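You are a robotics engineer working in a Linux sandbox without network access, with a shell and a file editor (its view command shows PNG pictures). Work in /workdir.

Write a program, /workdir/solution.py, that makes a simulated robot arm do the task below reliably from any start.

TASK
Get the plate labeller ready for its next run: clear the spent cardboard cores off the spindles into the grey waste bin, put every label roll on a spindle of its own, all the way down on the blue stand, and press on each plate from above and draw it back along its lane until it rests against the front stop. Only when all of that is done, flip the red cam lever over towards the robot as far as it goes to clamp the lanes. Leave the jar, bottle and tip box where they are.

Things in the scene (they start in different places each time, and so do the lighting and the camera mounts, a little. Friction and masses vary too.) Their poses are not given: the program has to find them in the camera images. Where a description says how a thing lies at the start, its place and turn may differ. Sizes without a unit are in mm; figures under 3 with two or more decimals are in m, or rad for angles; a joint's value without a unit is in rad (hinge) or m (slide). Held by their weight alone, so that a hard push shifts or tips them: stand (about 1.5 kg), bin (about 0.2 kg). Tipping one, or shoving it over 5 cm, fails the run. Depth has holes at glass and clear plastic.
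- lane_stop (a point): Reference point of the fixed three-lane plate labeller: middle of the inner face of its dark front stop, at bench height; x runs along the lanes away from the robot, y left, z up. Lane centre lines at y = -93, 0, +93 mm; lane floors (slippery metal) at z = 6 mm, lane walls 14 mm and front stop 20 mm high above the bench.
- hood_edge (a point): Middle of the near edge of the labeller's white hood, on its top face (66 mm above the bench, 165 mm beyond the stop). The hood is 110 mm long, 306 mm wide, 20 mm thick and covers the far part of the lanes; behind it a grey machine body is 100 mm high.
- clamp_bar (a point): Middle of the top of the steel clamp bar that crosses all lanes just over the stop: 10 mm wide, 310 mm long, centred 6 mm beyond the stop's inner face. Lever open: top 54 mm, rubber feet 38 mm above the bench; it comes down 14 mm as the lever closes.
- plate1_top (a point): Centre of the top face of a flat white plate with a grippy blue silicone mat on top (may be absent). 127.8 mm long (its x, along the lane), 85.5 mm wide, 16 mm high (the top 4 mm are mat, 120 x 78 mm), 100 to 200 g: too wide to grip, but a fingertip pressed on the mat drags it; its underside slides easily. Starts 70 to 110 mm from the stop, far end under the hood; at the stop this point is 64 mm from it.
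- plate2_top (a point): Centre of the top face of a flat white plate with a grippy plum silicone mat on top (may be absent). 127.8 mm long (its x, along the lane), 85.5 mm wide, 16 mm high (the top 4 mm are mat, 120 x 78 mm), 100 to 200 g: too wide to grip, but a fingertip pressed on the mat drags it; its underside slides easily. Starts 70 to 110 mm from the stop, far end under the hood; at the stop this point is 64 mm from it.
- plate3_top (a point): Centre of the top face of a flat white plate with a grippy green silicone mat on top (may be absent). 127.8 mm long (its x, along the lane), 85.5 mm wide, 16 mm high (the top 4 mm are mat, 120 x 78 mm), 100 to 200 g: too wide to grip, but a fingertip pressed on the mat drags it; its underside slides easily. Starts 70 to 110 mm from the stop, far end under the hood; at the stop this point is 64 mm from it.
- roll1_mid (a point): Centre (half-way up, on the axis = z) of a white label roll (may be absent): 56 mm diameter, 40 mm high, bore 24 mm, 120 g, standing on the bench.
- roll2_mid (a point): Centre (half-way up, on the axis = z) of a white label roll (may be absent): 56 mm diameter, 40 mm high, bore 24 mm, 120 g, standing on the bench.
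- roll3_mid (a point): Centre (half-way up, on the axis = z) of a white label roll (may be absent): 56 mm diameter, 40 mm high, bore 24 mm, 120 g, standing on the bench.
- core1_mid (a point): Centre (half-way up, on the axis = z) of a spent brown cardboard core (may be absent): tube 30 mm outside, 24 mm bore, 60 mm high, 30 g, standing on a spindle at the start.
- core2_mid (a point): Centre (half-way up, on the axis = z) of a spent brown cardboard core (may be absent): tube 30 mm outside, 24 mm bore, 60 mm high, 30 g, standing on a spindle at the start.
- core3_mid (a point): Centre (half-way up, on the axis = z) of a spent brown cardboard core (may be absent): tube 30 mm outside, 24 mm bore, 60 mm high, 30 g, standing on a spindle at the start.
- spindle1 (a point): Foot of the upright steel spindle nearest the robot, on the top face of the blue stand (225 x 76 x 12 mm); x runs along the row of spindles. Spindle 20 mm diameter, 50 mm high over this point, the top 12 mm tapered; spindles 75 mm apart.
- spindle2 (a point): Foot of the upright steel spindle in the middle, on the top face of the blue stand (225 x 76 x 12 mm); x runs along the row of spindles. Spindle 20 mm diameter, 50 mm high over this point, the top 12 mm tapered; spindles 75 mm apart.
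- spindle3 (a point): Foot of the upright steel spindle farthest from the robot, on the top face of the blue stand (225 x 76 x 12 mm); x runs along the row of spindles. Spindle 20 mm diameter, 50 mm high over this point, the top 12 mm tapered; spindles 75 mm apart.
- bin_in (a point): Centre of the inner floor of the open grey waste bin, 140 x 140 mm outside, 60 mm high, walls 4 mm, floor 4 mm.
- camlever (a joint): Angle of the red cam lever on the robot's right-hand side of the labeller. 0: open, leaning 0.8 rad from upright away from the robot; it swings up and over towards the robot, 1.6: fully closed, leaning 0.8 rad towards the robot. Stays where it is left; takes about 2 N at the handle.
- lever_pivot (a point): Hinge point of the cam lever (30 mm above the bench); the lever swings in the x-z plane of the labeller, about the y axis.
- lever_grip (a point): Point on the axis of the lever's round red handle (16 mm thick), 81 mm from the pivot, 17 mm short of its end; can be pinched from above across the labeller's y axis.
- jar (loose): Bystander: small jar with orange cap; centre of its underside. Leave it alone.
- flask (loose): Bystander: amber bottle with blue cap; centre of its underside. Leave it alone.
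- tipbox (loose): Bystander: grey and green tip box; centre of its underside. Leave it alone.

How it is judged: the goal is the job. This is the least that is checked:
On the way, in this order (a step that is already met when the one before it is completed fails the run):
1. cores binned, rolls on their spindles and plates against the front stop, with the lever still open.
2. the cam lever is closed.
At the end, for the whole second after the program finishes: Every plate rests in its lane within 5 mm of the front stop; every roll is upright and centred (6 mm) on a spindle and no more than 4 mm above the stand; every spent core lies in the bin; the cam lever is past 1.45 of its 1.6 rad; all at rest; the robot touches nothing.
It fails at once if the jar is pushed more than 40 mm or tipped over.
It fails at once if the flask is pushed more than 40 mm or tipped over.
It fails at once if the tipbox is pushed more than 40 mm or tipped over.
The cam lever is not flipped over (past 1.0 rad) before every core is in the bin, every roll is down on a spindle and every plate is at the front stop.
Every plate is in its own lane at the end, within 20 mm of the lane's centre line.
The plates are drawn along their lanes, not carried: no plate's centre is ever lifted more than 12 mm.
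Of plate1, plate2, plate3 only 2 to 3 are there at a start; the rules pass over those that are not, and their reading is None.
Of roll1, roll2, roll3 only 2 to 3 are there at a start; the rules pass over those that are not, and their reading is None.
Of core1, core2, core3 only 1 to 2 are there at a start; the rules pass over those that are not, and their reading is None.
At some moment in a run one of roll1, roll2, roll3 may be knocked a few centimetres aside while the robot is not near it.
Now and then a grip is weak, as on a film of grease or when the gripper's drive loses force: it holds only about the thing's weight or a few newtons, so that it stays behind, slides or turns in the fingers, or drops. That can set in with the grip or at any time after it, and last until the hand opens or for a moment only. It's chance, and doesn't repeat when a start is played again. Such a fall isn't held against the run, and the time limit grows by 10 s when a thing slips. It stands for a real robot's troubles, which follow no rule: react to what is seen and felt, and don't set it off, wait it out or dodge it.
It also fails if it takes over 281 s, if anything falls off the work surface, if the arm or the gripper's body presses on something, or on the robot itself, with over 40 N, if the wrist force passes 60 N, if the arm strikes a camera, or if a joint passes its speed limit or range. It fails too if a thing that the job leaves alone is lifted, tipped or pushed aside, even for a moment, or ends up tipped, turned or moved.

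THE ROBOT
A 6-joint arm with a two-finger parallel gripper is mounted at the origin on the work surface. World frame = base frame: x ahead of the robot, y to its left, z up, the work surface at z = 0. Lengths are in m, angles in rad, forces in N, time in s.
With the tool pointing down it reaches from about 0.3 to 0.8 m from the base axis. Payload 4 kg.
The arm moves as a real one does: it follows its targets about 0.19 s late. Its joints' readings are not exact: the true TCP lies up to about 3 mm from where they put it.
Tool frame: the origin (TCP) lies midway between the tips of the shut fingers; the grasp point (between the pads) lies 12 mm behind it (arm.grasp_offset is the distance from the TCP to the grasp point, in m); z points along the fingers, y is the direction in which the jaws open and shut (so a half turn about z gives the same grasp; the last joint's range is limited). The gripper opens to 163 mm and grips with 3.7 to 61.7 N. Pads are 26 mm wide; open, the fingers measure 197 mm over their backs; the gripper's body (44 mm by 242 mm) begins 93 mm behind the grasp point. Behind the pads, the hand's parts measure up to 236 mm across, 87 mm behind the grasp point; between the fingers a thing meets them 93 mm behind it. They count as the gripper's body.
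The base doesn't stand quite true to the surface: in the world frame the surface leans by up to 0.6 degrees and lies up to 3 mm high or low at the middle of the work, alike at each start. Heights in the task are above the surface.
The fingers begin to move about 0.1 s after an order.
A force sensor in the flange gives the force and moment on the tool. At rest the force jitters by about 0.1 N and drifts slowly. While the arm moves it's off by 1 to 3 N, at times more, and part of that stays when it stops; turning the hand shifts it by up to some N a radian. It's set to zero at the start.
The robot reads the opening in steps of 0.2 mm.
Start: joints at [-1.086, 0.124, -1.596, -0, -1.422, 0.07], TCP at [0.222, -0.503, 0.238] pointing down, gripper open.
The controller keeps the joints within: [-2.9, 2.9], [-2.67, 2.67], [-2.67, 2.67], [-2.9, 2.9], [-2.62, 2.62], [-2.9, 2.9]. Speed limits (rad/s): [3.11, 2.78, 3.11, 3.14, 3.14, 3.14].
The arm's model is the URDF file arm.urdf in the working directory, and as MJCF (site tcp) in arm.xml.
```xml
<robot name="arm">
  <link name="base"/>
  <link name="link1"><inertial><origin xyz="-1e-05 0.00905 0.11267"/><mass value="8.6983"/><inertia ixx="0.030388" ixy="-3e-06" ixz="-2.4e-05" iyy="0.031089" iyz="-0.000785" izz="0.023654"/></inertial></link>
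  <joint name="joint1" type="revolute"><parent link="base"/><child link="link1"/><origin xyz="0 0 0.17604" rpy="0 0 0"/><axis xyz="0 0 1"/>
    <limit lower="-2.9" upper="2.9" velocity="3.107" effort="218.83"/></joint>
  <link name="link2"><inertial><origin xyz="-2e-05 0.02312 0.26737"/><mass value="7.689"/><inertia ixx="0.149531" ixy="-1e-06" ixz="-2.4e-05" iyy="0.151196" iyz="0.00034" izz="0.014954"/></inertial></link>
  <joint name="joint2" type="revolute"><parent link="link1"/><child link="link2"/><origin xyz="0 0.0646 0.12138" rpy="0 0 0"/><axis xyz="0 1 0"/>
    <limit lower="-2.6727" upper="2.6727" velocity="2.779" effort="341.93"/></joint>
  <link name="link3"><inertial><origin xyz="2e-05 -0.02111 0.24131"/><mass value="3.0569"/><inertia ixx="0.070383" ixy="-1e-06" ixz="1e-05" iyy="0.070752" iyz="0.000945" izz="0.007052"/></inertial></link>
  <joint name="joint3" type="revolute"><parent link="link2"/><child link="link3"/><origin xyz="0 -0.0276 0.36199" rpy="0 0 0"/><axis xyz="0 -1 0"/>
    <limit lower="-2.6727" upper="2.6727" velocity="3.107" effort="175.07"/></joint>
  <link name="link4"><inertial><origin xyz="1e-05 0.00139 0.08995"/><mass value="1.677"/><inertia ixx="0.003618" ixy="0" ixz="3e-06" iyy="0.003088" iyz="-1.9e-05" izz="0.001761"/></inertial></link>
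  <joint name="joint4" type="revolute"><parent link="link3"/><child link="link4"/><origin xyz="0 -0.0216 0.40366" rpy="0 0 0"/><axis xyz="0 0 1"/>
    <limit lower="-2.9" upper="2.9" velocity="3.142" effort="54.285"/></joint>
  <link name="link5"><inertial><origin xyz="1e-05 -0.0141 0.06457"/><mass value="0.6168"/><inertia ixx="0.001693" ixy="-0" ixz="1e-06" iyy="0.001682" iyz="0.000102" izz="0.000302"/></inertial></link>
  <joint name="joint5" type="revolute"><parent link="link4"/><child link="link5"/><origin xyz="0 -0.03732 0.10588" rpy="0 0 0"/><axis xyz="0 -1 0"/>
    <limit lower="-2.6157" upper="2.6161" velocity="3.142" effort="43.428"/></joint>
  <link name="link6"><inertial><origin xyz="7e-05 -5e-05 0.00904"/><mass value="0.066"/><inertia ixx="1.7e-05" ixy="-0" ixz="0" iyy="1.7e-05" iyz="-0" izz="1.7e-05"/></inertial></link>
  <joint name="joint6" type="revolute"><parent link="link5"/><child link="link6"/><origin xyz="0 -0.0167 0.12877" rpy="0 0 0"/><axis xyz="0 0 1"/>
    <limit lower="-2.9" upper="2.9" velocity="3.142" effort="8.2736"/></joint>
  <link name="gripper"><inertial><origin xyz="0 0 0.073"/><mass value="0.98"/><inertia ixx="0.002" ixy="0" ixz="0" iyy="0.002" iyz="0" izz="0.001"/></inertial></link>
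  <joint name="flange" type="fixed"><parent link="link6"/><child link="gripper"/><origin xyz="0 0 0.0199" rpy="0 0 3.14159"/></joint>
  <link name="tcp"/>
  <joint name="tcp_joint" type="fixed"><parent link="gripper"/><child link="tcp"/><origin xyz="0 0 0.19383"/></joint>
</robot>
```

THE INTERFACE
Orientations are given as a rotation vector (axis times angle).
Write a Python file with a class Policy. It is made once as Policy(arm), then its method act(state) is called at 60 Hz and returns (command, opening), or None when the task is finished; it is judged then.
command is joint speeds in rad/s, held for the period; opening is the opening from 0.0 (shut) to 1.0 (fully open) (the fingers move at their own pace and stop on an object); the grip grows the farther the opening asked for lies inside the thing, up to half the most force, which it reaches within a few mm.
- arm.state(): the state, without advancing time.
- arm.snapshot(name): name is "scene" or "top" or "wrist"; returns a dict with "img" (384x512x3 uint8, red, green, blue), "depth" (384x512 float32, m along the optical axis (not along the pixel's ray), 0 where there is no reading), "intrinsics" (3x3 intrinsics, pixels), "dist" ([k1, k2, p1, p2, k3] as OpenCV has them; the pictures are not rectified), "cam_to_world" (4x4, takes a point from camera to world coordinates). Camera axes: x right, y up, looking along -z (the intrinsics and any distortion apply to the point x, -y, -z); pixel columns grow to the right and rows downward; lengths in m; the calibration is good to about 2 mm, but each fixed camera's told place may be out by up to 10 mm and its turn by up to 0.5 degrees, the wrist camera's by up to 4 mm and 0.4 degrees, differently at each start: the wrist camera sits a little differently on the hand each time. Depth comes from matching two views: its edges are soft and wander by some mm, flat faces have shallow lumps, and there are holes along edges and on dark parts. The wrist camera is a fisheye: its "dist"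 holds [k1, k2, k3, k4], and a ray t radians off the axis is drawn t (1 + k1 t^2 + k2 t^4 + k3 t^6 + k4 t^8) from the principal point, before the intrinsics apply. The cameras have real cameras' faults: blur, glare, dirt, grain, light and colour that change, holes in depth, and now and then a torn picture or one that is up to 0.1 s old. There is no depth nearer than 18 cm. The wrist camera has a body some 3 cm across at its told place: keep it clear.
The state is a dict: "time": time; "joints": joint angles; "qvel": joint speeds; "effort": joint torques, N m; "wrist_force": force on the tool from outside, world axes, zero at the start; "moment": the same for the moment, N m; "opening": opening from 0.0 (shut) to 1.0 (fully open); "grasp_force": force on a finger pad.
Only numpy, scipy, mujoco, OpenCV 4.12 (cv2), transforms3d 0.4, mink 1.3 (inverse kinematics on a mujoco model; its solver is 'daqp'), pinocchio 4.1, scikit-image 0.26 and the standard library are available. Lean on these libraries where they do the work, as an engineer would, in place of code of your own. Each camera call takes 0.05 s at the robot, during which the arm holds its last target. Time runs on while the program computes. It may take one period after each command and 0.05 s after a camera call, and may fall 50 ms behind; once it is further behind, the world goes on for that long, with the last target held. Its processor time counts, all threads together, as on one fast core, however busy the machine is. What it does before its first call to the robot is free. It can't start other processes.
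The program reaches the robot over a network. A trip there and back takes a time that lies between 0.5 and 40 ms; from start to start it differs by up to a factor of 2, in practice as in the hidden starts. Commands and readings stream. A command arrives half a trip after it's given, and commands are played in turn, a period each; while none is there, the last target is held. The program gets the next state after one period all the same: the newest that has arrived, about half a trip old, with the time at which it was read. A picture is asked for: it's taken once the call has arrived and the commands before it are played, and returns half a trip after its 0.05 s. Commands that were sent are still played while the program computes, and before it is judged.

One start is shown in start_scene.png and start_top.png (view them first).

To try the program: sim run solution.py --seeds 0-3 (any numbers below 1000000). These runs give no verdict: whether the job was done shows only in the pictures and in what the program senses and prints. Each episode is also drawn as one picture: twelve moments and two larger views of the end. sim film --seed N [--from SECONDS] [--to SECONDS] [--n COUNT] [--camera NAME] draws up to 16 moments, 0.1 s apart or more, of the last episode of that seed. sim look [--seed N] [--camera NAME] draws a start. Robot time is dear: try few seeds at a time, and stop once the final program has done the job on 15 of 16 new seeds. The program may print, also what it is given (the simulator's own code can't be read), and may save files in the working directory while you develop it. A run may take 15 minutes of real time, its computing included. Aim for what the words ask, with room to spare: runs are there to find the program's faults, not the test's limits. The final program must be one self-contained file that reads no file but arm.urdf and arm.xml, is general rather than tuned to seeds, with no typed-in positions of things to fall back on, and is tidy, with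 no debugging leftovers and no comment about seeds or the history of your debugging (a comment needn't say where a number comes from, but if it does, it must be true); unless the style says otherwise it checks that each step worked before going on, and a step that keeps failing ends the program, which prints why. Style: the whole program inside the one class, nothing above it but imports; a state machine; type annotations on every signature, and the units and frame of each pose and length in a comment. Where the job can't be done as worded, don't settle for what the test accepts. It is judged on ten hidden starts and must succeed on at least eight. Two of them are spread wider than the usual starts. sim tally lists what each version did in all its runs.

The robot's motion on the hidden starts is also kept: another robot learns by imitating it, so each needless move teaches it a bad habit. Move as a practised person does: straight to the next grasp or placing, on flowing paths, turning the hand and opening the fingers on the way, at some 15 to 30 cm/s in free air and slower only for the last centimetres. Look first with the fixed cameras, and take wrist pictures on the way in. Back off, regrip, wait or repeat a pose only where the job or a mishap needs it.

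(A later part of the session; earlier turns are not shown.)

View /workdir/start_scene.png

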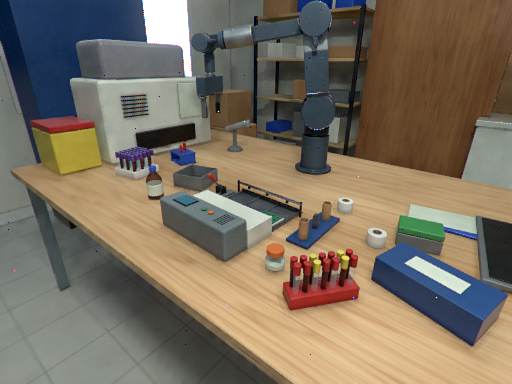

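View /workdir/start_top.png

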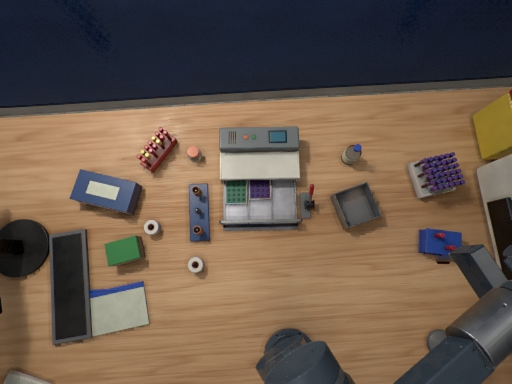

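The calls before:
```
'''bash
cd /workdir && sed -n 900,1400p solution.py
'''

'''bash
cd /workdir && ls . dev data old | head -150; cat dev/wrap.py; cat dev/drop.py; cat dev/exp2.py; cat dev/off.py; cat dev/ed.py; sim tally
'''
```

```text
        if self.mount_fixes:
            camera = self.told_mount
        self.told_mount = camera
        eye = camera[:3, 3]
        shade = np.log(cv2.cvtColor(raw["img"], cv2.COLOR_RGB2GRAY).astype(np.float32) + 20)
        cell, half, span = 0.0005, 60, 16  # m; cells to each side of the outline's template, and of the search
        equations, shifts = [], []
        for side in (-1, 1):
            tip = np.array([0.0, side * (gap / 2 + self.PAD_ROUNDING)])  # m, tool frame, as are the outline's points
            front, rear = tip + (self.PAD_CORNER, 0), tip - (self.PAD_CORNER, 0)
            away_front, away_rear = ((p - eye[:2]) / np.linalg.norm(p - eye[:2]) for p in (front, rear))
            outline = [(front + (0, side * 0.007), front), (front, front + 0.010 * away_front),
                       (rear + (0.007, side * 0.004), rear), (rear, rear + 0.018 * away_rear)]
            template = np.zeros((2 * half + 1, 2 * half + 1), np.float32)
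            for start, end in outline:
                along = (end - start) / np.linalg.norm(end - start)
                outward = side * np.array([-along[1], along[0]])
                for sign in (-1, 1):
                    ends = (np.array([start, end]) + sign * 0.0012 * outward - tip) / cell + half
                    cv2.line(template, *np.round(ends * 16).astype(int).tolist(), sign, shift=4)
            template[template > 0] /= np.count_nonzero(template > 0)
            template[template < 0] /= np.count_nonzero(template < 0)
            corner = tip - (half + span) * cell
            grid = np.array([[cell, 0, corner[0]], [0, cell, corner[1]], [0, 0, 0]])
            patch = self._rectify(raw, camera, shade, grid, (2 * (half + span) + 1,) * 2)
            contrast = correlate(patch, template, "valid", "fft")
            if contrast.max() < 0.2:
                return
            shifts += list((self._peak(contrast)[::-1] - span) * cell)
            slant = (tip - eye[:2]) / -eye[2]
            equations += [[-1, 0, slant[0]], [0, -1, slant[1]]]
        self.mount_fixes.append(np.linalg.lstsq(equations + [[0, 0, 0.3]], shifts + [0.0], rcond=None)[0])

    def _template(self, layer: Layer, cell: float) -> np.ndarray:
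        """Weights that sum to 1/2 on the layer's face and to -1/2 in a band around it, on cells of this size (m)."""
        if (layer, cell) not in self.templates:
            band = 0.012  # m
            centres = np.array(layer.centres) - np.mean(layer.centres)
            columns, rows = (int((reach + band) / cell) for reach in (centres.max() + layer.half_x, layer.half_y))
            y, x = np.mgrid[-rows:rows + 1, -columns:columns + 1] * cell
            x = np.abs(x[..., None] - centres).min(-1) - layer.half_x + layer.corner
            y = np.abs(y) - layer.half_y + layer.corner
            outside = np.hypot(x.clip(0), y.clip(0)) + np.maximum(x, y).clip(None, 0) - layer.corner
            outside = np.maximum(outside, -outside - layer.wall)
            template = np.clip(-outside / cell, -1, 1) * (outside < band)
            face, surround = template.clip(0), -template.clip(None, 0)
            self.templates[layer, cell] = (face / face.sum() - surround / surround.sum()).astype(np.float32) / 2
        return self.templates[layer, cell]

    def _scores(self, shot: Shot, layers: tuple[Layer, ...], place: np.ndarray, base: float, span: np.ndarray,
                yaws: np.ndarray, cell: float) -> tuple[np.ndarray, np.ndarray]:
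        """How well the layers fit the shot (-1 to 1), and how much of them it shows (0 to 1).

        Both are indexed by yaw, y and x, for shifts from `place` of up to `span` cells (x, y) of `cell` (m) along
        the turned axes.
        """
        fit = np.zeros((len(yaws), 2 * span[1] + 1, 2 * span[0] + 1), np.float32)
        shown = np.zeros_like(fit)
        for layer in layers:
            level = base + layer.height
            excess = shot.height - np.float32(level)
            allowed = layer.slack + (0.0045 if shot.camera == "wrist" else 0.007 + 0.1 * min(layer.height, 0.04))
            evidence = np.clip((min(allowed, 0.55 * layer.height) - np.abs(excess)) * np.float32(500), -1, 1)
            evidence[np.isnan(excess) | (excess > (allowed if layer.covered else 0.05))] = 0
            template = self._template(layer, cell)
            size = np.array(template.shape[::-1]) + 2 * span
            for i, yaw in enumerate(yaws):
                axes = self._axes(yaw)
                corner = place[:2] + axes @ ((np.mean(layer.centres), 0) - size // 2 * cell)
                flat = np.vstack([np.c_[axes * cell, corner], (0, 0, 1)])
                grid = np.vstack([flat[:2], shot.bench @ flat + (0, 0, level)])
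                patch = self._rectify(shot.raw, shot.pose, evidence, grid, tuple(size.tolist()))
                fit[i] += correlate(patch, template, "valid", "fft")
                shown[i] += correlate(np.abs(patch), np.abs(template), "valid", "fft")
        return fit / len(layers), shown / len(layers)

    def _match(self, shot: Shot, layers: tuple[Layer, ...], place: np.ndarray, base: float, reach: Any,
               turns: np.ndarray, cell: float) -> Match:
        """The best place within `reach` (m) and `turns` (rad) of the given one."""
        span = np.ceil(np.broadcast_to(reach, 2) / cell).astype(int)
        fit, shown = self._scores(shot, layers, place, base, span, place[3] + turns, cell)
        merit = fit - (0.8 * shown if shot.camera == "wrist" else 0.0)  # what the hand hides must not pull the match
        best = np.unravel_index(np.argmax(merit), merit.shape)
        row, column = (self._peak(merit[best[0]]) - span[::-1]) * cell
        x, y = place[:2] + self._axes(place[3] + turns[best[0]]) @ (column, row)
        turn = np.interp(self._peak(merit.max(axis=(1, 2)))[0], range(len(turns)), turns)
        rivals = np.argwhere(merit > merit.max() - 0.008)
        play = np.abs(rivals - best).max(0)[::-1] * (cell, cell, np.ptp(turns) / max(len(turns) - 1, 1))
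        return self.Match(np.array([x, y, shot.bench @ (x, y, 1), place[3] + turn]), np.insert(play, 2, 0.0),
                          float(fit[best]), float(shown[best]))

    # ---------------------------------------------------------------- seeing

    def _read_scene(self, shot: Shot) -> Optional[str]:
        """Takes the whole layout from a top picture; returns what is wrong, if anything."""
        middle = np.array([*(self.MAP_ORIGIN + np.array(self.MAP_SIZE) * self.MAP_CELL / 2), 0.0, 0.0])
        found = {}
        for shape, extra, most in (("labeller", (), 0.8), ("stand", self.SHAPES["spindles"], 1.5), ("bin", (), 0.8)):
            layers = self.SHAPES[shape] + extra
            match = self._match(shot, layers, middle, 0, (0.36, 0.6), np.arange(-most, most + 0.01, 0.1), 0.006)
            match = self._match(shot, layers, match.place, 0, 0.02, np.linspace(-0.1, 0.1, 9), 0.003)
            if match.fit < 0.4:
                return f"the {shape} is not to be seen"
            found[shape] = self.Thing(shape, match.place)
        self.labeller, self.stand, self.bin = found.values()

        self.spindles = [self._spindle_content(shot, x) for x in self.SPINDLES]
        self.loose = self._find_rolls(shot)
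        gaps = {lane: self._plate_gap(shot, lane) for lane in self.LANES}
        self.plates = {lane: gap for lane, gap in gaps.items() if gap is not None}
        self.lever = self._find_lever(shot)
        if self.lever is None:
            return "the lever is not to be seen"
        if len(self.loose) < 2 or len(self.plates) < 2 or "core" not in self.spindles:
            return "fewer rolls, plates or cores are to be seen than there must be"

        self.relief = self._height_map(shot, 0.2)
        hidden = cv2.morphologyEx((self.relief < 0).view(np.uint8), cv2.MORPH_OPEN, np.ones((11, 11)))
        glass = cv2.dilate((self.relief > 0.122).view(np.uint8), np.ones((9, 9)))  # gives no depth, under a tall cap
        self.relief = np.maximum(self.relief, np.float32(0.1) * (hidden | glass))
        cells = self._map_points()
        for thing in self.loose:
            distance = np.linalg.norm(cells - thing.place[:2], axis=2)
            self.relief[(distance < 0.036) | ((distance < 0.052) & (self.relief < 0.035))] = 0.0  # with its blur
        self.relief[np.all(np.abs(self._local(self.stand.place, cells)) < (0.1125, 0.038), axis=2)] = self.STAND_TOP
        return None

    def _height_map(self, shot: Shot, highest: float) -> np.ndarray:
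        """Height (m) in each cell of the map, -1 if unseen; what is above `highest` (m), the arm, is left out."""
        arm = cv2.dilate((shot.height > highest).astype(np.uint8), np.ones((7, 7))) > 0
        known = np.isfinite(shot.height) & ~arm
        cells = np.floor((shot.points[known][:, :2] - self.top_fix - self.MAP_ORIGIN) / self.MAP_CELL).astype(int)
        inside = np.all((cells >= 0) & (cells < self.MAP_SIZE), axis=1)
        heights = np.full(self.MAP_SIZE, -1, np.float32)
        np.maximum.at(heights, tuple(cells[inside].T), shot.height[known][inside].clip(0))
        return cv2.morphologyEx(heights, cv2.MORPH_CLOSE, np.ones((3, 3)))

    def _find_rolls(self, shot: Shot) -> list[Thing]:
        """The rolls that stand on the bench in a top picture."""
        cell = 0.004  # m
        span = (np.array(self.MAP_SIZE) * self.MAP_CELL / 2 / cell).astype(int)
        middle = np.array([*(self.MAP_ORIGIN + span * cell), 0.0, 0.0])
        fit = self._scores(shot, self.SHAPES["roll"], middle, 0, span, np.zeros(1), cell)[0][0]
        rolls = []
        for row, column in np.argwhere((fit > 0.55) & (fit == cv2.dilate(fit, np.ones((15, 15))))):
            place = middle + [*(((column, row) - span) * cell), 0, 0]
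            place = self._match(shot, self.SHAPES["roll"], place, 0, 0.008, np.zeros(1), 0.002).place
            near = cv2.inRange(shot.points, (*(place[:2] - 0.026), -1.0), (*(place[:2] + 0.026), 1.0)) > 0
            colours = shot.raw["img"][near & (np.abs(shot.height - self.ROLL_HEIGHT) < 0.012)]
            if self._is_white(shot, colours) and not self._over_stand(place):
                rolls.append(self.Thing("roll", place))
        return rolls

    @staticmethod
    def _is_white(shot: Shot, colours: np.ndarray) -> bool:
        """Whether pixels of a picture are as pale and as bright as a roll's."""
        bench = shot.raw["img"][::4, ::4][np.abs(shot.height[::4, ::4]) < 0.004]
        if min(len(colours), len(bench)) == 0:
            return False
        colour = np.percentile(colours, 70, axis=0)
        return bool(colour.min() > max(0.7 * colour.max(), 0.7 * np.median(bench.min(1))))

    def _around(self, shot: Shot, place: np.ndarray, half_x: float, half_y: float) -> np.ndarray:
        """Rows of x, y, height (m, in the frame of the place) of the points within half_x and half_y of it."""
        reach = np.hypot(half_x, half_y)
        near = cv2.inRange(shot.points, (*(place[:2] - reach), -0.05), (*(place[:2] + reach), 0.15)) > 0
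        rows = np.c_[self._local(place, shot.points[near]), shot.height[near]]
        return rows[(np.abs(rows[:, 0]) < half_x) & (np.abs(rows[:, 1]) < half_y)]

    def _fuse(self, thing: Thing, place: np.ndarray, error: np.ndarray) -> None:
        """Weighs a sighting with this sigma (m, rad) against what was known; one far off means the thing has moved."""
        change = place - thing.place
        if np.any(np.abs(change[:2]) > 3 * np.hypot(thing.spread[:2], error[:2])):
            thing.spread[:2] = np.linalg.norm(change[:2])
        gain = thing.spread ** 2 / (thing.spread ** 2 + error ** 2)
        thing.place = thing.place + gain * change
        thing.spread = thing.spread * np.sqrt(1 - gain)

    @staticmethod
    def _disturb(thing: Thing) -> None:
        """The thing may have been nudged."""
        thing.spread = np.hypot(thing.spread, (0.0015, 0.0015, 0.001, 0.005))

    def _see(self, shot: Shot, thing: Thing, reach: float = 0.035) -> bool:
        """Updates a thing's place from a wrist picture, looking within `reach` (m) of it."""
        turns = {"roll": 0.0, "labeller": 0.03, "stand": 0.04, "bin": 0.08}[thing.shape]
        turns = np.linspace(-turns, turns, 5) if turns else np.zeros(1)
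        cell = 0.0025 if thing.shape in ("labeller", "bin") else 0.0015  # m
        match = self._match(shot, self.SHAPES[thing.shape], thing.place, thing.base, reach, turns, cell)
        if match.shown < 0.25 or match.fit < self.SURE * match.shown or match.play[:2].min() > 0.006:
            return False
        if any(np.linalg.norm(match.place[:2] - other.place[:2]) < 0.03 for other in self.loose):
            return False
        ahead, aside = np.abs(self._local(self.hand, match.place) - self._local(self.hand, shot.pose[:3, 3]))
        error = (0.0005 + 0.006 * ahead + 0.02 * aside) / np.sqrt(match.shown)
        error = np.array([error, error, error, 0.006 / match.shown ** 2])
        play = 1.5 * (match.play - (cell, cell, 0.0, np.ptp(turns) / 4)).clip(0)
        self._fuse(thing, match.place, np.linalg.norm([error, shot.drift, play], axis=0))
        return True

    def _see_stand(self, shot: Shot) -> None:
        """Updates the stand and its spindles; the first sightings also correct all that the top camera saw."""
        before = self.stand.place.copy()
        if self._see(shot, self.stand) and not self.top_fixed:
            change = self.stand.place - before
            self.top_fix += change[:2]
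            for thing in (self.labeller, self.bin, self.lever, *self.loose):
                thing.place[:2] += change[:2]
                thing.place[2] = shot.bench @ (*thing.place[:2], 1)
                thing.spread[:2] = 0.006
            self.top_fixed = self.stand.spread[:2].max() < 0.002
        if shot.drift[:2].max() < 0.002:
            for i, x in enumerate(self.SPINDLES):
                content = self._spindle_content(shot, x)
                self.spindles[i] = self.spindles[i] if content == "unclear" else content

    def _see_rolls(self, shot: Shot) -> None:
        """Notes from a top picture where a roll has been knocked to, or one that was hidden before."""
        seen = self._find_rolls(shot)
        known = [thing for thing in self.loose if thing.shape == "roll"]
        distances = cdist(*(np.reshape([thing.place[:2] for thing in things], (-1, 2)) for things in (seen, known)))
        vacated = np.array([self._is_bare(shot, thing.place) for thing in known], bool)
        pairs = dict(zip(*linear_sum_assignment(distances + ((distances > 0.02) & ~vacated))))
        for i, roll in enumerate(seen):
            if i not in pairs:
                roll.place[2] = self.stand.place[2]
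                self.loose.append(roll)
            elif distances[i, pairs[i]] > 0.012:
                known[pairs[i]].place[:2], known[pairs[i]].base = roll.place[:2], 0.0

    def _is_bare(self, shot: Shot, place: np.ndarray) -> bool:
        """Whether the picture shows bare bench at a place."""
        heights = self._around(shot, place, 0.02, 0.02)[:, 2]
        return np.count_nonzero(heights < 0.008) > max(40, 0.6 * len(heights))

    def _find_missing(self) -> Optional[list[np.ndarray]]:
        """Looks for the lost roll or core; returns None if it is found, else the world x, y (m) of the new humps."""
        def count() -> int:
            return self.spindles.count(self.missing) + sum(thing.shape == self.missing for thing in self.loose)

        before, spots = count(), []
        for camera, frames in (("wrist", 1), ("top", 3)):
            shot = self._shoot(camera, frames)
            (self._see_stand if camera == "wrist" else self._see_rolls)(shot)
            if count() > before:
                return None
            cells = self._map_points()
            growth = self._height_map(shot, 0.15) - cv2.dilate(self._scenery(), np.ones((3, 3)))
            grown = (growth > 0.009) & (np.abs(np.linalg.norm(cells, axis=2) - 0.53) < 0.29)
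            if self.missing == "core":
                in_bin = np.all(np.abs(self._local(self.bin.place, cells)) < 0.070, axis=2)
                volume = np.pi / 4 * self.CORE_WIDTH ** 2 * self.CORE_HEIGHT
                if growth[grown & in_bin].sum() * self.MAP_CELL ** 2 > (self.binned + 0.6) * volume:
                    self.binned += 1
                    return None
                grown &= ~in_bin
            labels = label(cv2.morphologyEx(grown.view(np.uint8), cv2.MORPH_OPEN, np.ones((2, 2))))[0]
            humps = [cells[labels == i].mean(0) for i, size in enumerate(np.bincount(labels.ravel())) if 12 < size < 250]
            for hump in humps if camera == "wrist" else ():
                thing = self.Thing(self.missing, np.array([*hump, 0.0, 0.0]))
                if self._see_fallen(shot, thing):
                    self.loose.append(thing)
                    return None
            spots += humps
        return spots

    def _see_fallen(self, shot: Shot, thing: Thing) -> bool:
        """Fits a roll's or core's tube, at any lean, to what stands out of the scenery near it in a wrist picture."""
        width, length = self.TUBES[thing.shape]
        near = cv2.inRange(shot.points, (*(thing.place[:2] - 0.06), -0.05), (*(thing.place[:2] + 0.06), 0.15)) > 0
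        points = np.c_[shot.points[near][:, :2], shot.height[near]]  # world x and y, and height
        cells = ((points[:, :2] - self.MAP_ORIGIN - self.top_fix) / self.MAP_CELL).astype(int)
        cells = tuple(cells.clip(0, np.subtract(self.MAP_SIZE, 1)).T)
        fresh = points[:, 2] > cv2.dilate(self._scenery(), np.ones((3, 3)))[cells] + 0.007
        fresh &= np.linalg.norm(points[:, :2] - thing.place[:2], axis=1) < 0.045
        if np.count_nonzero(fresh) < 60 or (thing.shape == "roll" and not self._is_white(shot, shot.raw["img"][near][fresh])):
            return False
        own = points[fresh][::1 + np.count_nonzero(fresh) // 200]

        def distances(tube: np.ndarray, of: np.ndarray = own) -> np.ndarray:
            """Signed distances (m) from a tube: its middle (m), then its lean towards x and y (rad)."""
            lean = np.hypot(*tube[3:])
            offsets = of - tube[:3]
            along = offsets @ np.append(np.sinc(lean / np.pi) * tube[3:], np.cos(lean))
            radial = np.sqrt(((offsets ** 2).sum(1) - along ** 2).clip(0))
            x, y = np.abs(radial - (width + self.BORE) / 4) - (width - self.BORE) / 4, np.abs(along) - length / 2
            return np.hypot(x.clip(0), y.clip(0)) + np.maximum(x, y).clip(None, 0)

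        eye, behind = shot.pose[:3, 3], points[~fresh]
        leans = [(thing.lean, thing.place[3]), (0.0, 0.0)]  # first guesses: lean and its direction, rad
        leans += [(lean, quarter * turn / 4) for lean, turn in ((np.pi / 2, np.pi), (0.6, 2 * np.pi)) for quarter in range(4)]
        best, found = 0.7, None
        for lean, yaw in leans:
            height = np.percentile(own[:, 2], 95) - self._half_height(thing.shape, lean)
            guess = [*np.median(own[:, :2], axis=0), height, *(lean * self._axes(yaw)[:, 0])]
            tube = least_squares(distances, guess, loss="cauchy", f_scale=0.0015, x_scale=(1, 1, 1, 30, 30),
                                 max_nfev=15, ftol=1e-3).x
            low = behind[behind[:, 2] < tube[2] - 0.008]
            sight_lines = eye + (low - eye) * ((tube[2] - eye[2]) / (low[:, 2:] - eye[2]))
            seen_through = np.count_nonzero(distances(tube, sight_lines) < 0.0) / np.count_nonzero(fresh)
            score = np.mean(np.clip(2.0 - np.abs(distances(tube)) / 0.002, 0, 1)) - seen_through
            if score > best and tube[2] > self._half_height(thing.shape, np.hypot(*tube[3:])) - 0.005:
                best, found = score, tube
            if best > 0.93:
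                break
        if found is None:
            return False
        lean = self._wrap(np.hypot(*found[3:]), np.pi)
        thing.lean = lean if abs(lean) > 0.12 else 0.0
        thing.base = max(found[2] - self._half_height(thing.shape, thing.lean), 0.0)
        thing.place = np.array([*found[:2], shot.bench @ (*found[:2], 1), np.arctan2(found[4], found[3])])
        return True

    def _over_stand(self, place: np.ndarray) -> bool:
        return bool(np.all(np.abs(self._local(self.stand.place, place)) < (0.1125, 0.038)))

    def _spindle_content(self, shot: Shot, x: float) -> Optional[str]:
        """What is on the spindle at x (m, stand frame): "roll" if fully down, "core", None, or "unclear"."""
        rows = self._around(shot, self._at(self.stand, x), 0.03, 0.03)
        radius, height = np.hypot(rows[:, 0], rows[:, 1]), rows[:, 2]
        if shot.camera == "top":
            return "core" if np.mean(height[radius < 0.021] > 0.032) > 0.4 else None
        ring = height[(radius > 0.018) & (radius < 0.025)]
        if len(ring) > 50 and np.mean(np.abs(ring - self.STAND_TOP - self.ROLL_HEIGHT) < 0.004) > 0.7:
            return "roll"
        rim = np.count_nonzero((radius < 0.018) & (np.abs(height - self.SPINDLE_TOP - 0.010) < 0.005))
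        tip = np.count_nonzero((radius < 0.008) & (np.abs(height - self.SPINDLE_TOP + 0.004) < 0.007))
        beside = np.count_nonzero((radius > 0.014) & (height > 0.025))
        if rim > 12 and np.count_nonzero((radius > 0.022) & (height > 0.025)) < 12:
            return "core"
        return None if tip > 8 and beside < 6 else "unclear"

    def _bin_cover(self, shot: Shot, spot: np.ndarray) -> float:
        """Share of the bin's floor within 4 cm of a world x, y (m) that is covered."""
        rows = self._around(shot, self.bin.place, 0.058, 0.058)
        rows = rows[np.linalg.norm(rows[:, :2] - self._local(self.bin.place, spot), axis=1) < 0.04]
        return float(np.count_nonzero(rows[:, 2] > 0.016) / max(len(rows), 1))

    def _plate_gap(self, shot: Shot, lane: float) -> Optional[float]:
        """Gap (m) between the stop and the plate in the lane at this y (m), if one of its ends shows."""
        first, last = self.BAR_X + 0.012, self.HOOD_X - 0.006
        rows = self._around(shot, self._at(self.labeller, (first + last) / 2, lane), (last - first) / 2, 0.030)
        rows = rows[rows[:, 2] < self.PLATE_TOP + 0.008]
        x, high = rows[:, 0] + (first + last) / 2, rows[:, 2] > 0.013
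        gaps = np.arange(-0.008, 0.150, 0.0005)
        covered = np.abs(x - gaps[:, None] - self.PLATE_LENGTH / 2) < self.PLATE_LENGTH / 2
        agreement = (covered == high).sum(1)
        gap = float(np.median(gaps[agreement == agreement.max()]))
        end = gap if gap > first else gap + self.PLATE_LENGTH
        sides = [high[np.abs(x - end - side) < 0.004] for side in (-0.005, 0.005)]
        if min(map(len, sides)) < 8 or abs(sides[0].mean() - sides[1].mean()) < 0.6:
            return None
        return gap

    def _see_lanes(self, shot: Shot) -> list[float]:
        """Updates the labeller and the plates still to draw; returns the lanes whose plate was measured."""
        self._see(shot, self.labeller, 0.02)
        gaps = {lane: self._plate_gap(shot, lane) for lane in self.plates if shot.drift[0] < 0.0015}
        gaps = {lane: gap for lane, gap in gaps.items() if gap is not None}
        self.plates.update(gaps)
        return list(gaps)

    def _find_lever(self, shot: Shot) -> Optional[Thing]:
        """The lever's pivot, roughly: the red handle on the labeller's right leads down to the hub."""
        red, green, blue = np.moveaxis(shot.raw["img"].astype(np.int16), 2, 0)
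        picked = (red > 1.45 * np.maximum(green, blue)) & (shot.height > 0.06) & (shot.height < 0.14)
        x, y = self._local(self.labeller.place, shot.points[picked]).T
        beside = (x > -0.03) & (x < self.HOOD_X + 0.03) & (y < -0.155) & (y > -0.235)
        if np.count_nonzero(beside) < 4:
            return None
        x, y = np.median(x[beside]), np.median(y[beside])
        rows = self._around(shot, self._at(self.labeller, x, y), 0.09, 0.015)
        hub = rows[rows[:, 2] > self.PIVOT_HEIGHT, 0]
        pivot = self._at(self.labeller, x + np.percentile(hub, 3) + self.HUB_HALF, y)
        self.lean = float(np.arcsin(np.clip((x - self._local(self.labeller.place, pivot)[0]) / 0.07, -0.7, 0.7)))
        return self.Thing("lever", pivot[:4])

    def _see_lever(self, shot: Shot) -> bool:
        """Updates the pivot's place from the hub, and the lean from a rod fitted to the handle."""
        x, y, height = self._around(shot, self.lever.place, 0.11, 0.022).T
        hub = x[(np.abs(x) < 0.028) & (np.abs(height - self.HUB_TOP) < 0.005)]
        ends = np.percentile(hub, (4, 96)) if len(hub) > 25 else np.zeros(2)
        whole = abs(np.ptp(ends) - 2 * self.HUB_HALF) < 0.006
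        ahead = ends.mean() if whole else 0.0
        rows = np.c_[x - ahead, y, height - self.PIVOT_HEIGHT]  # m, from the pivot
        rows = rows[(np.abs(np.hypot(rows[:, 0], rows[:, 2]) - self.LEVER_ARM) < 0.024) & (rows[:, 2] > 0.035)]
        if len(rows) < 20:
            return False

        def misfit(unknown: np.ndarray) -> np.ndarray:
            """Distances (m) from the surface of a handle with this lean (rad) and sideways shift (m)."""
            axis, offsets = np.array([np.sin(unknown[0]), 0.0, np.cos(unknown[0])]), rows - (0.0, unknown[1], 0.0)
            along = np.minimum(offsets @ axis, self.LEVER_ARM + 0.017 - self.HANDLE_WIDTH / 2)
            return np.linalg.norm(offsets - along[:, None] * axis, axis=1) - self.HANDLE_WIDTH / 2

        x, y, z = np.median(rows, axis=0)
        self.lean, aside = least_squares(misfit, [np.arctan2(x, z - 0.008), y], loss="soft_l1", f_scale=0.001).x
        place = self._at(self.lever, ahead, aside)[:4]
        place[2] = shot.bench @ (*place[:2], 1)
        self._fuse(self.lever, place, np.hypot([0.0015 if whole else 1.0, 0.0015, 0.0015, 1.0], shot.drift))
        return True
```

```text
.:
arm.urdf
arm.xml
data
dev
old
pics
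solution.py
start_scene.png
start_top.png

data:
p1.pkl
r6679944.pkl
r6679944.txt
r7190159.pkl
r7190159.txt
s0.pkl
s1.pkl
s2.pkl
s3.pkl
s4.pkl
s5.pkl
s6.pkl
s7.pkl

dev:
a.py
drop.py
ed.py
exp1.py
exp2.py
off.py
plot.py
probe0.py
probe1.py
show.py
tab.py
u.py
wrap.py

old:
r3602256.pkl
r3602256.txt
r3603686.pkl
r3603686.txt
r4254423.pkl
r4254423.txt
r4417571.pkl
r4417571.txt
import sys, pickle, time, numpy as np
sys.path.insert(0,'/workdir')
import solution
np.set_printoptions(precision=4,suppress=True,linewidth=200)
class Policy(solution.Policy):
    VERBOSE=True
    def __init__(self,arm):
        super().__init__(arm); self.log=[]; self.shots=[]; self.st=''; self.fn='data/r%d'%(time.time_ns()//1000%10**7); self.out=open(self.fn+'.txt','w'); print(self.fn)
        for n in [n for n in ('_survey','_pull_core','_pick','_bin_core','_mount_roll','_search','_draw_plate','_close_lever','_set_down','_inspect') if hasattr(self,n)]: self.hook(n)
    def note(self,*a): print('%.2f'%self.now['time'],*a,file=self.out,flush=True)
    def hook(self,n):
        f=getattr(self,n)
        def g():
            self.st=n; self.note('==',n,self.spindles,[(t.shape,t.place[:2].round(3).tolist()) for t in self.loose],{k:round(v,4) for k,v in self.plates.items()},self.lean); return (yield from f())
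        setattr(self,n,g)
    def _shoot(self,cam,frames=1):
        s=super()._shoot(cam,frames); r=dict(s.raw); r.update(cam=cam,tag='%.1f %s'%(self.now['time'],self.st),before=self.now,pose=s.pose,bench=s.bench,drift=s.drift); self.shots.append(r)
        self.note('  shot',len(self.shots)-1,cam,'hand',self.hand[:4],'drift',s.drift); return s
    def _match(self,shot,layers,*a):
        r=super()._match(shot,layers,*a)
        self.note('     match',[k for k,v in self.SHAPES.items() if v[0]==layers[0]],r.place,'play',r.play,round(r.fit,2),round(r.shown,2)); return r
    def _plate_gap(self,shot,lane):
        r=super()._plate_gap(shot,lane); self.note('     gap',lane,r); return r
    def _bin_cover(self,*a):
        r=super()._bin_cover(*a); self.note('     inbin',r); return r
    def _see_lever(self,shot):
        r=super()._see_lever(shot); self.note('     lever',r,self.lever.place,self.lean); return r
    def _failed(self,w):
        self.note('FAILED',w); super()._failed(w)
    def dump(self,last=True):
        import cv2
        for s in self.shots:
            if s['depth'].dtype!=np.uint16: s['img']=cv2.imencode('.jpg',s['img'],[cv2.IMWRITE_JPEG_QUALITY,97])[1]; s['depth']=(np.clip(s['depth'],0,3)*2e4).astype(np.uint16)
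        if last: print(self.fn,'lean %.3f'%self.lean,self.spindles,self.binned,'plates left',self.plates)
        pickle.dump(dict(log=self.log,shots=self.shots,relief=self.relief,top_fix=self.top_fix,things={k:getattr(self,k).place for k in ('labeller','stand','bin','lever') if getattr(self,k)}),open(self.fn+'.pkl','wb'))
    def _find_missing(self):
        r=super()._find_missing(); self.note('     find',self.missing,r); self.dump(False); return r
    def _see_fallen(self,shot,t):
        b=t.place.copy(); r=super()._see_fallen(shot,t); self.note('     fallen',r,t.shape,b[:2],t.place,'lean %.2f base %.3f'%(t.lean,t.base)); return r
    def _fit_hand(self,*a,**k):
        r=super()._fit_hand(*a,**k); self.note('     fit',a[0],a[1],np.array(r)); return r
    def act(self,s):
        try: r=super().act(s)
        except Exception:
            import traceback; print(traceback.format_exc()); r=None
        if r is None: self.dump(); return None
        self.log.append((s,self.lead.copy(),self.hand.copy(),self.gap,self.st,self.rest_force.copy())); return r
import sys; sys.path.insert(0,'/workdir/dev')
import wrap, numpy as np
class Policy(wrap.Policy):
    """Test only: lets go of carried things at a random point of the way."""
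    P=0.6
    def __init__(self,arm):
        super().__init__(arm); self.rng=np.random.default_rng(); self.was=None; self.at=None; self.until=0; self.n=0
    def act(self,s):
        r=super().act(s)
        if r is None: return r
        if self.held is not None and self.held is not self.was and self.st in('_bin_core','_mount_roll'):
            self.was=self.held; goal=self.bin.place if self.st=='_bin_core' else self.stand.place
            T=np.linalg.norm(goal[:2]-self.hand[:2])/0.27+0.7
            self.at=s['time']+self.rng.uniform(0.1,T) if self.rng.random()<self.P and self.n<6 else None
        if self.at and s['time']>self.at:
            self.at=None
            if self.held: self.until=s['time']+0.15; self.w=s['opening']+0.015; self.n+=1; print('%.1f DROP'%s['time'],self.held.shape,self.hand[:3]); self.note('DROP')
        return (r[0],self.w) if s['time']<self.until else r
import sys; sys.path.insert(0,'/workdir/dev')
import wrap, numpy as np
class Policy(wrap.Policy):
    """Test only: lays the first roll on its side, misses the spindle with the second, draws plates turned."""
    n=0
    def _mount_roll(self):
        self.n+=1
        if self.n==1:
            self.held.lean=1.8; yield from (); return 'set down'
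        if self.n==3:
            self.stand.place[1]+=0.013; self.stand.spread[:]=1e-6; f=self._see_stand; self._see_stand=lambda s:None
            r=yield from super()._mount_roll(); del self._see_stand; return r
        return (yield from super()._mount_roll())
    def _fit_hand(self,pose,width,turns,sweep=0.0):
        return super()._fit_hand(pose,width,turns[-1:] if sweep else turns,sweep)
import sys; sys.path.insert(0,'/workdir'); sys.path.insert(0,'/workdir/dev')
from u import *
import time
from solution import Policy
cv2.setNumThreads(1)
class Arm:
    def snapshot(self,n): return self.s.pop() if isinstance(self.s,list) else self.s
def setstate(p,st):
    m=p.machine; p.machine=iter([]); p.hands.clear(); p.act(st); p.machine=m; p.gap=st['opening']*0.163
def shoot(p,s,cam,st=None):
    p.arm.s=s
    if st is not None: setstate(p,st)
    return p._shoot(cam,len(s) if isinstance(s,list) else 1)
def replay(p,s):
    """A Shot from a logged picture, with its logged calibration."""
    r=dict(s); r['cam_to_world']=s['pose']@np.diag([1.,-1,-1,1]); p.mount_fixes=[np.zeros(3)]*9; f=p.top_fix; p.top_fix=np.zeros(2)
    sh=shoot(p,r,s['cam'],s['before']); p.top_fix=f; sh.drift=s['drift']; return sh
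class Ed:
    def __init__(s,f='/workdir/solution.py'): s.f=f; s.t=open(f).read()
    def rep(s,a,b):
        assert s.t.count(a)==1,(s.t.count(a),a); s.t=s.t.replace(a,b)
    def between(s,a,b,new):
        assert s.t.count(a)==1,(s.t.count(a),a); i=s.t.index(a); j=s.t.index(b,i+1); s.t=s.t[:i]+new+s.t[j:]
    def save(s): open(s.f,'w').write(s.t)
version 1, dev/probe0.py: 8 runs, on seeds 0-7; peak wrist force 0 N, highest fall 0 mm, largest shift of a thing to be left alone 0 mm
version 2, dev/probe1.py: 1 runs, on seeds 1; peak wrist force 45 N, highest fall 0 mm, largest shift of a thing to be left alone 0 mm
version 3, dev/wrap.py: 1 runs, on seeds 1; peak wrist force 7 N, highest fall 19 mm, largest shift of a thing to be left alone 0 mm
version 4, dev/exp1.py: 1 runs, on seeds 0; peak wrist force 42 N, highest fall 24 mm, largest shift of a thing to be left alone 0 mm
version 5, dev/wrap.py: 4 runs, on seeds 2-5; peak wrist force 50 N, highest fall 30 mm, largest shift of a thing to be left alone 0 mm
version 6, dev/wrap.py: 4 runs, on seeds 5-8; peak wrist force 70 N, highest fall 30 mm, largest shift of a thing to be left alone 0 mm
version 7, dev/wrap.py: 1 runs, on seeds 8; peak wrist force 63 N, highest fall 24 mm, largest shift of a thing to be left alone 0 mm
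version 8, dev/drop.py: 4 runs, on seeds 8-11; peak wrist force 34 N, highest fall 95 mm, largest shift of a thing to be left alone 0 mm
version 9, dev/exp2.py: 2 runs, on seeds 12-13; peak wrist force 38 N, highest fall 24 mm, largest shift of a thing to be left alone 0 mm
The program as it stands hasn't run.
```

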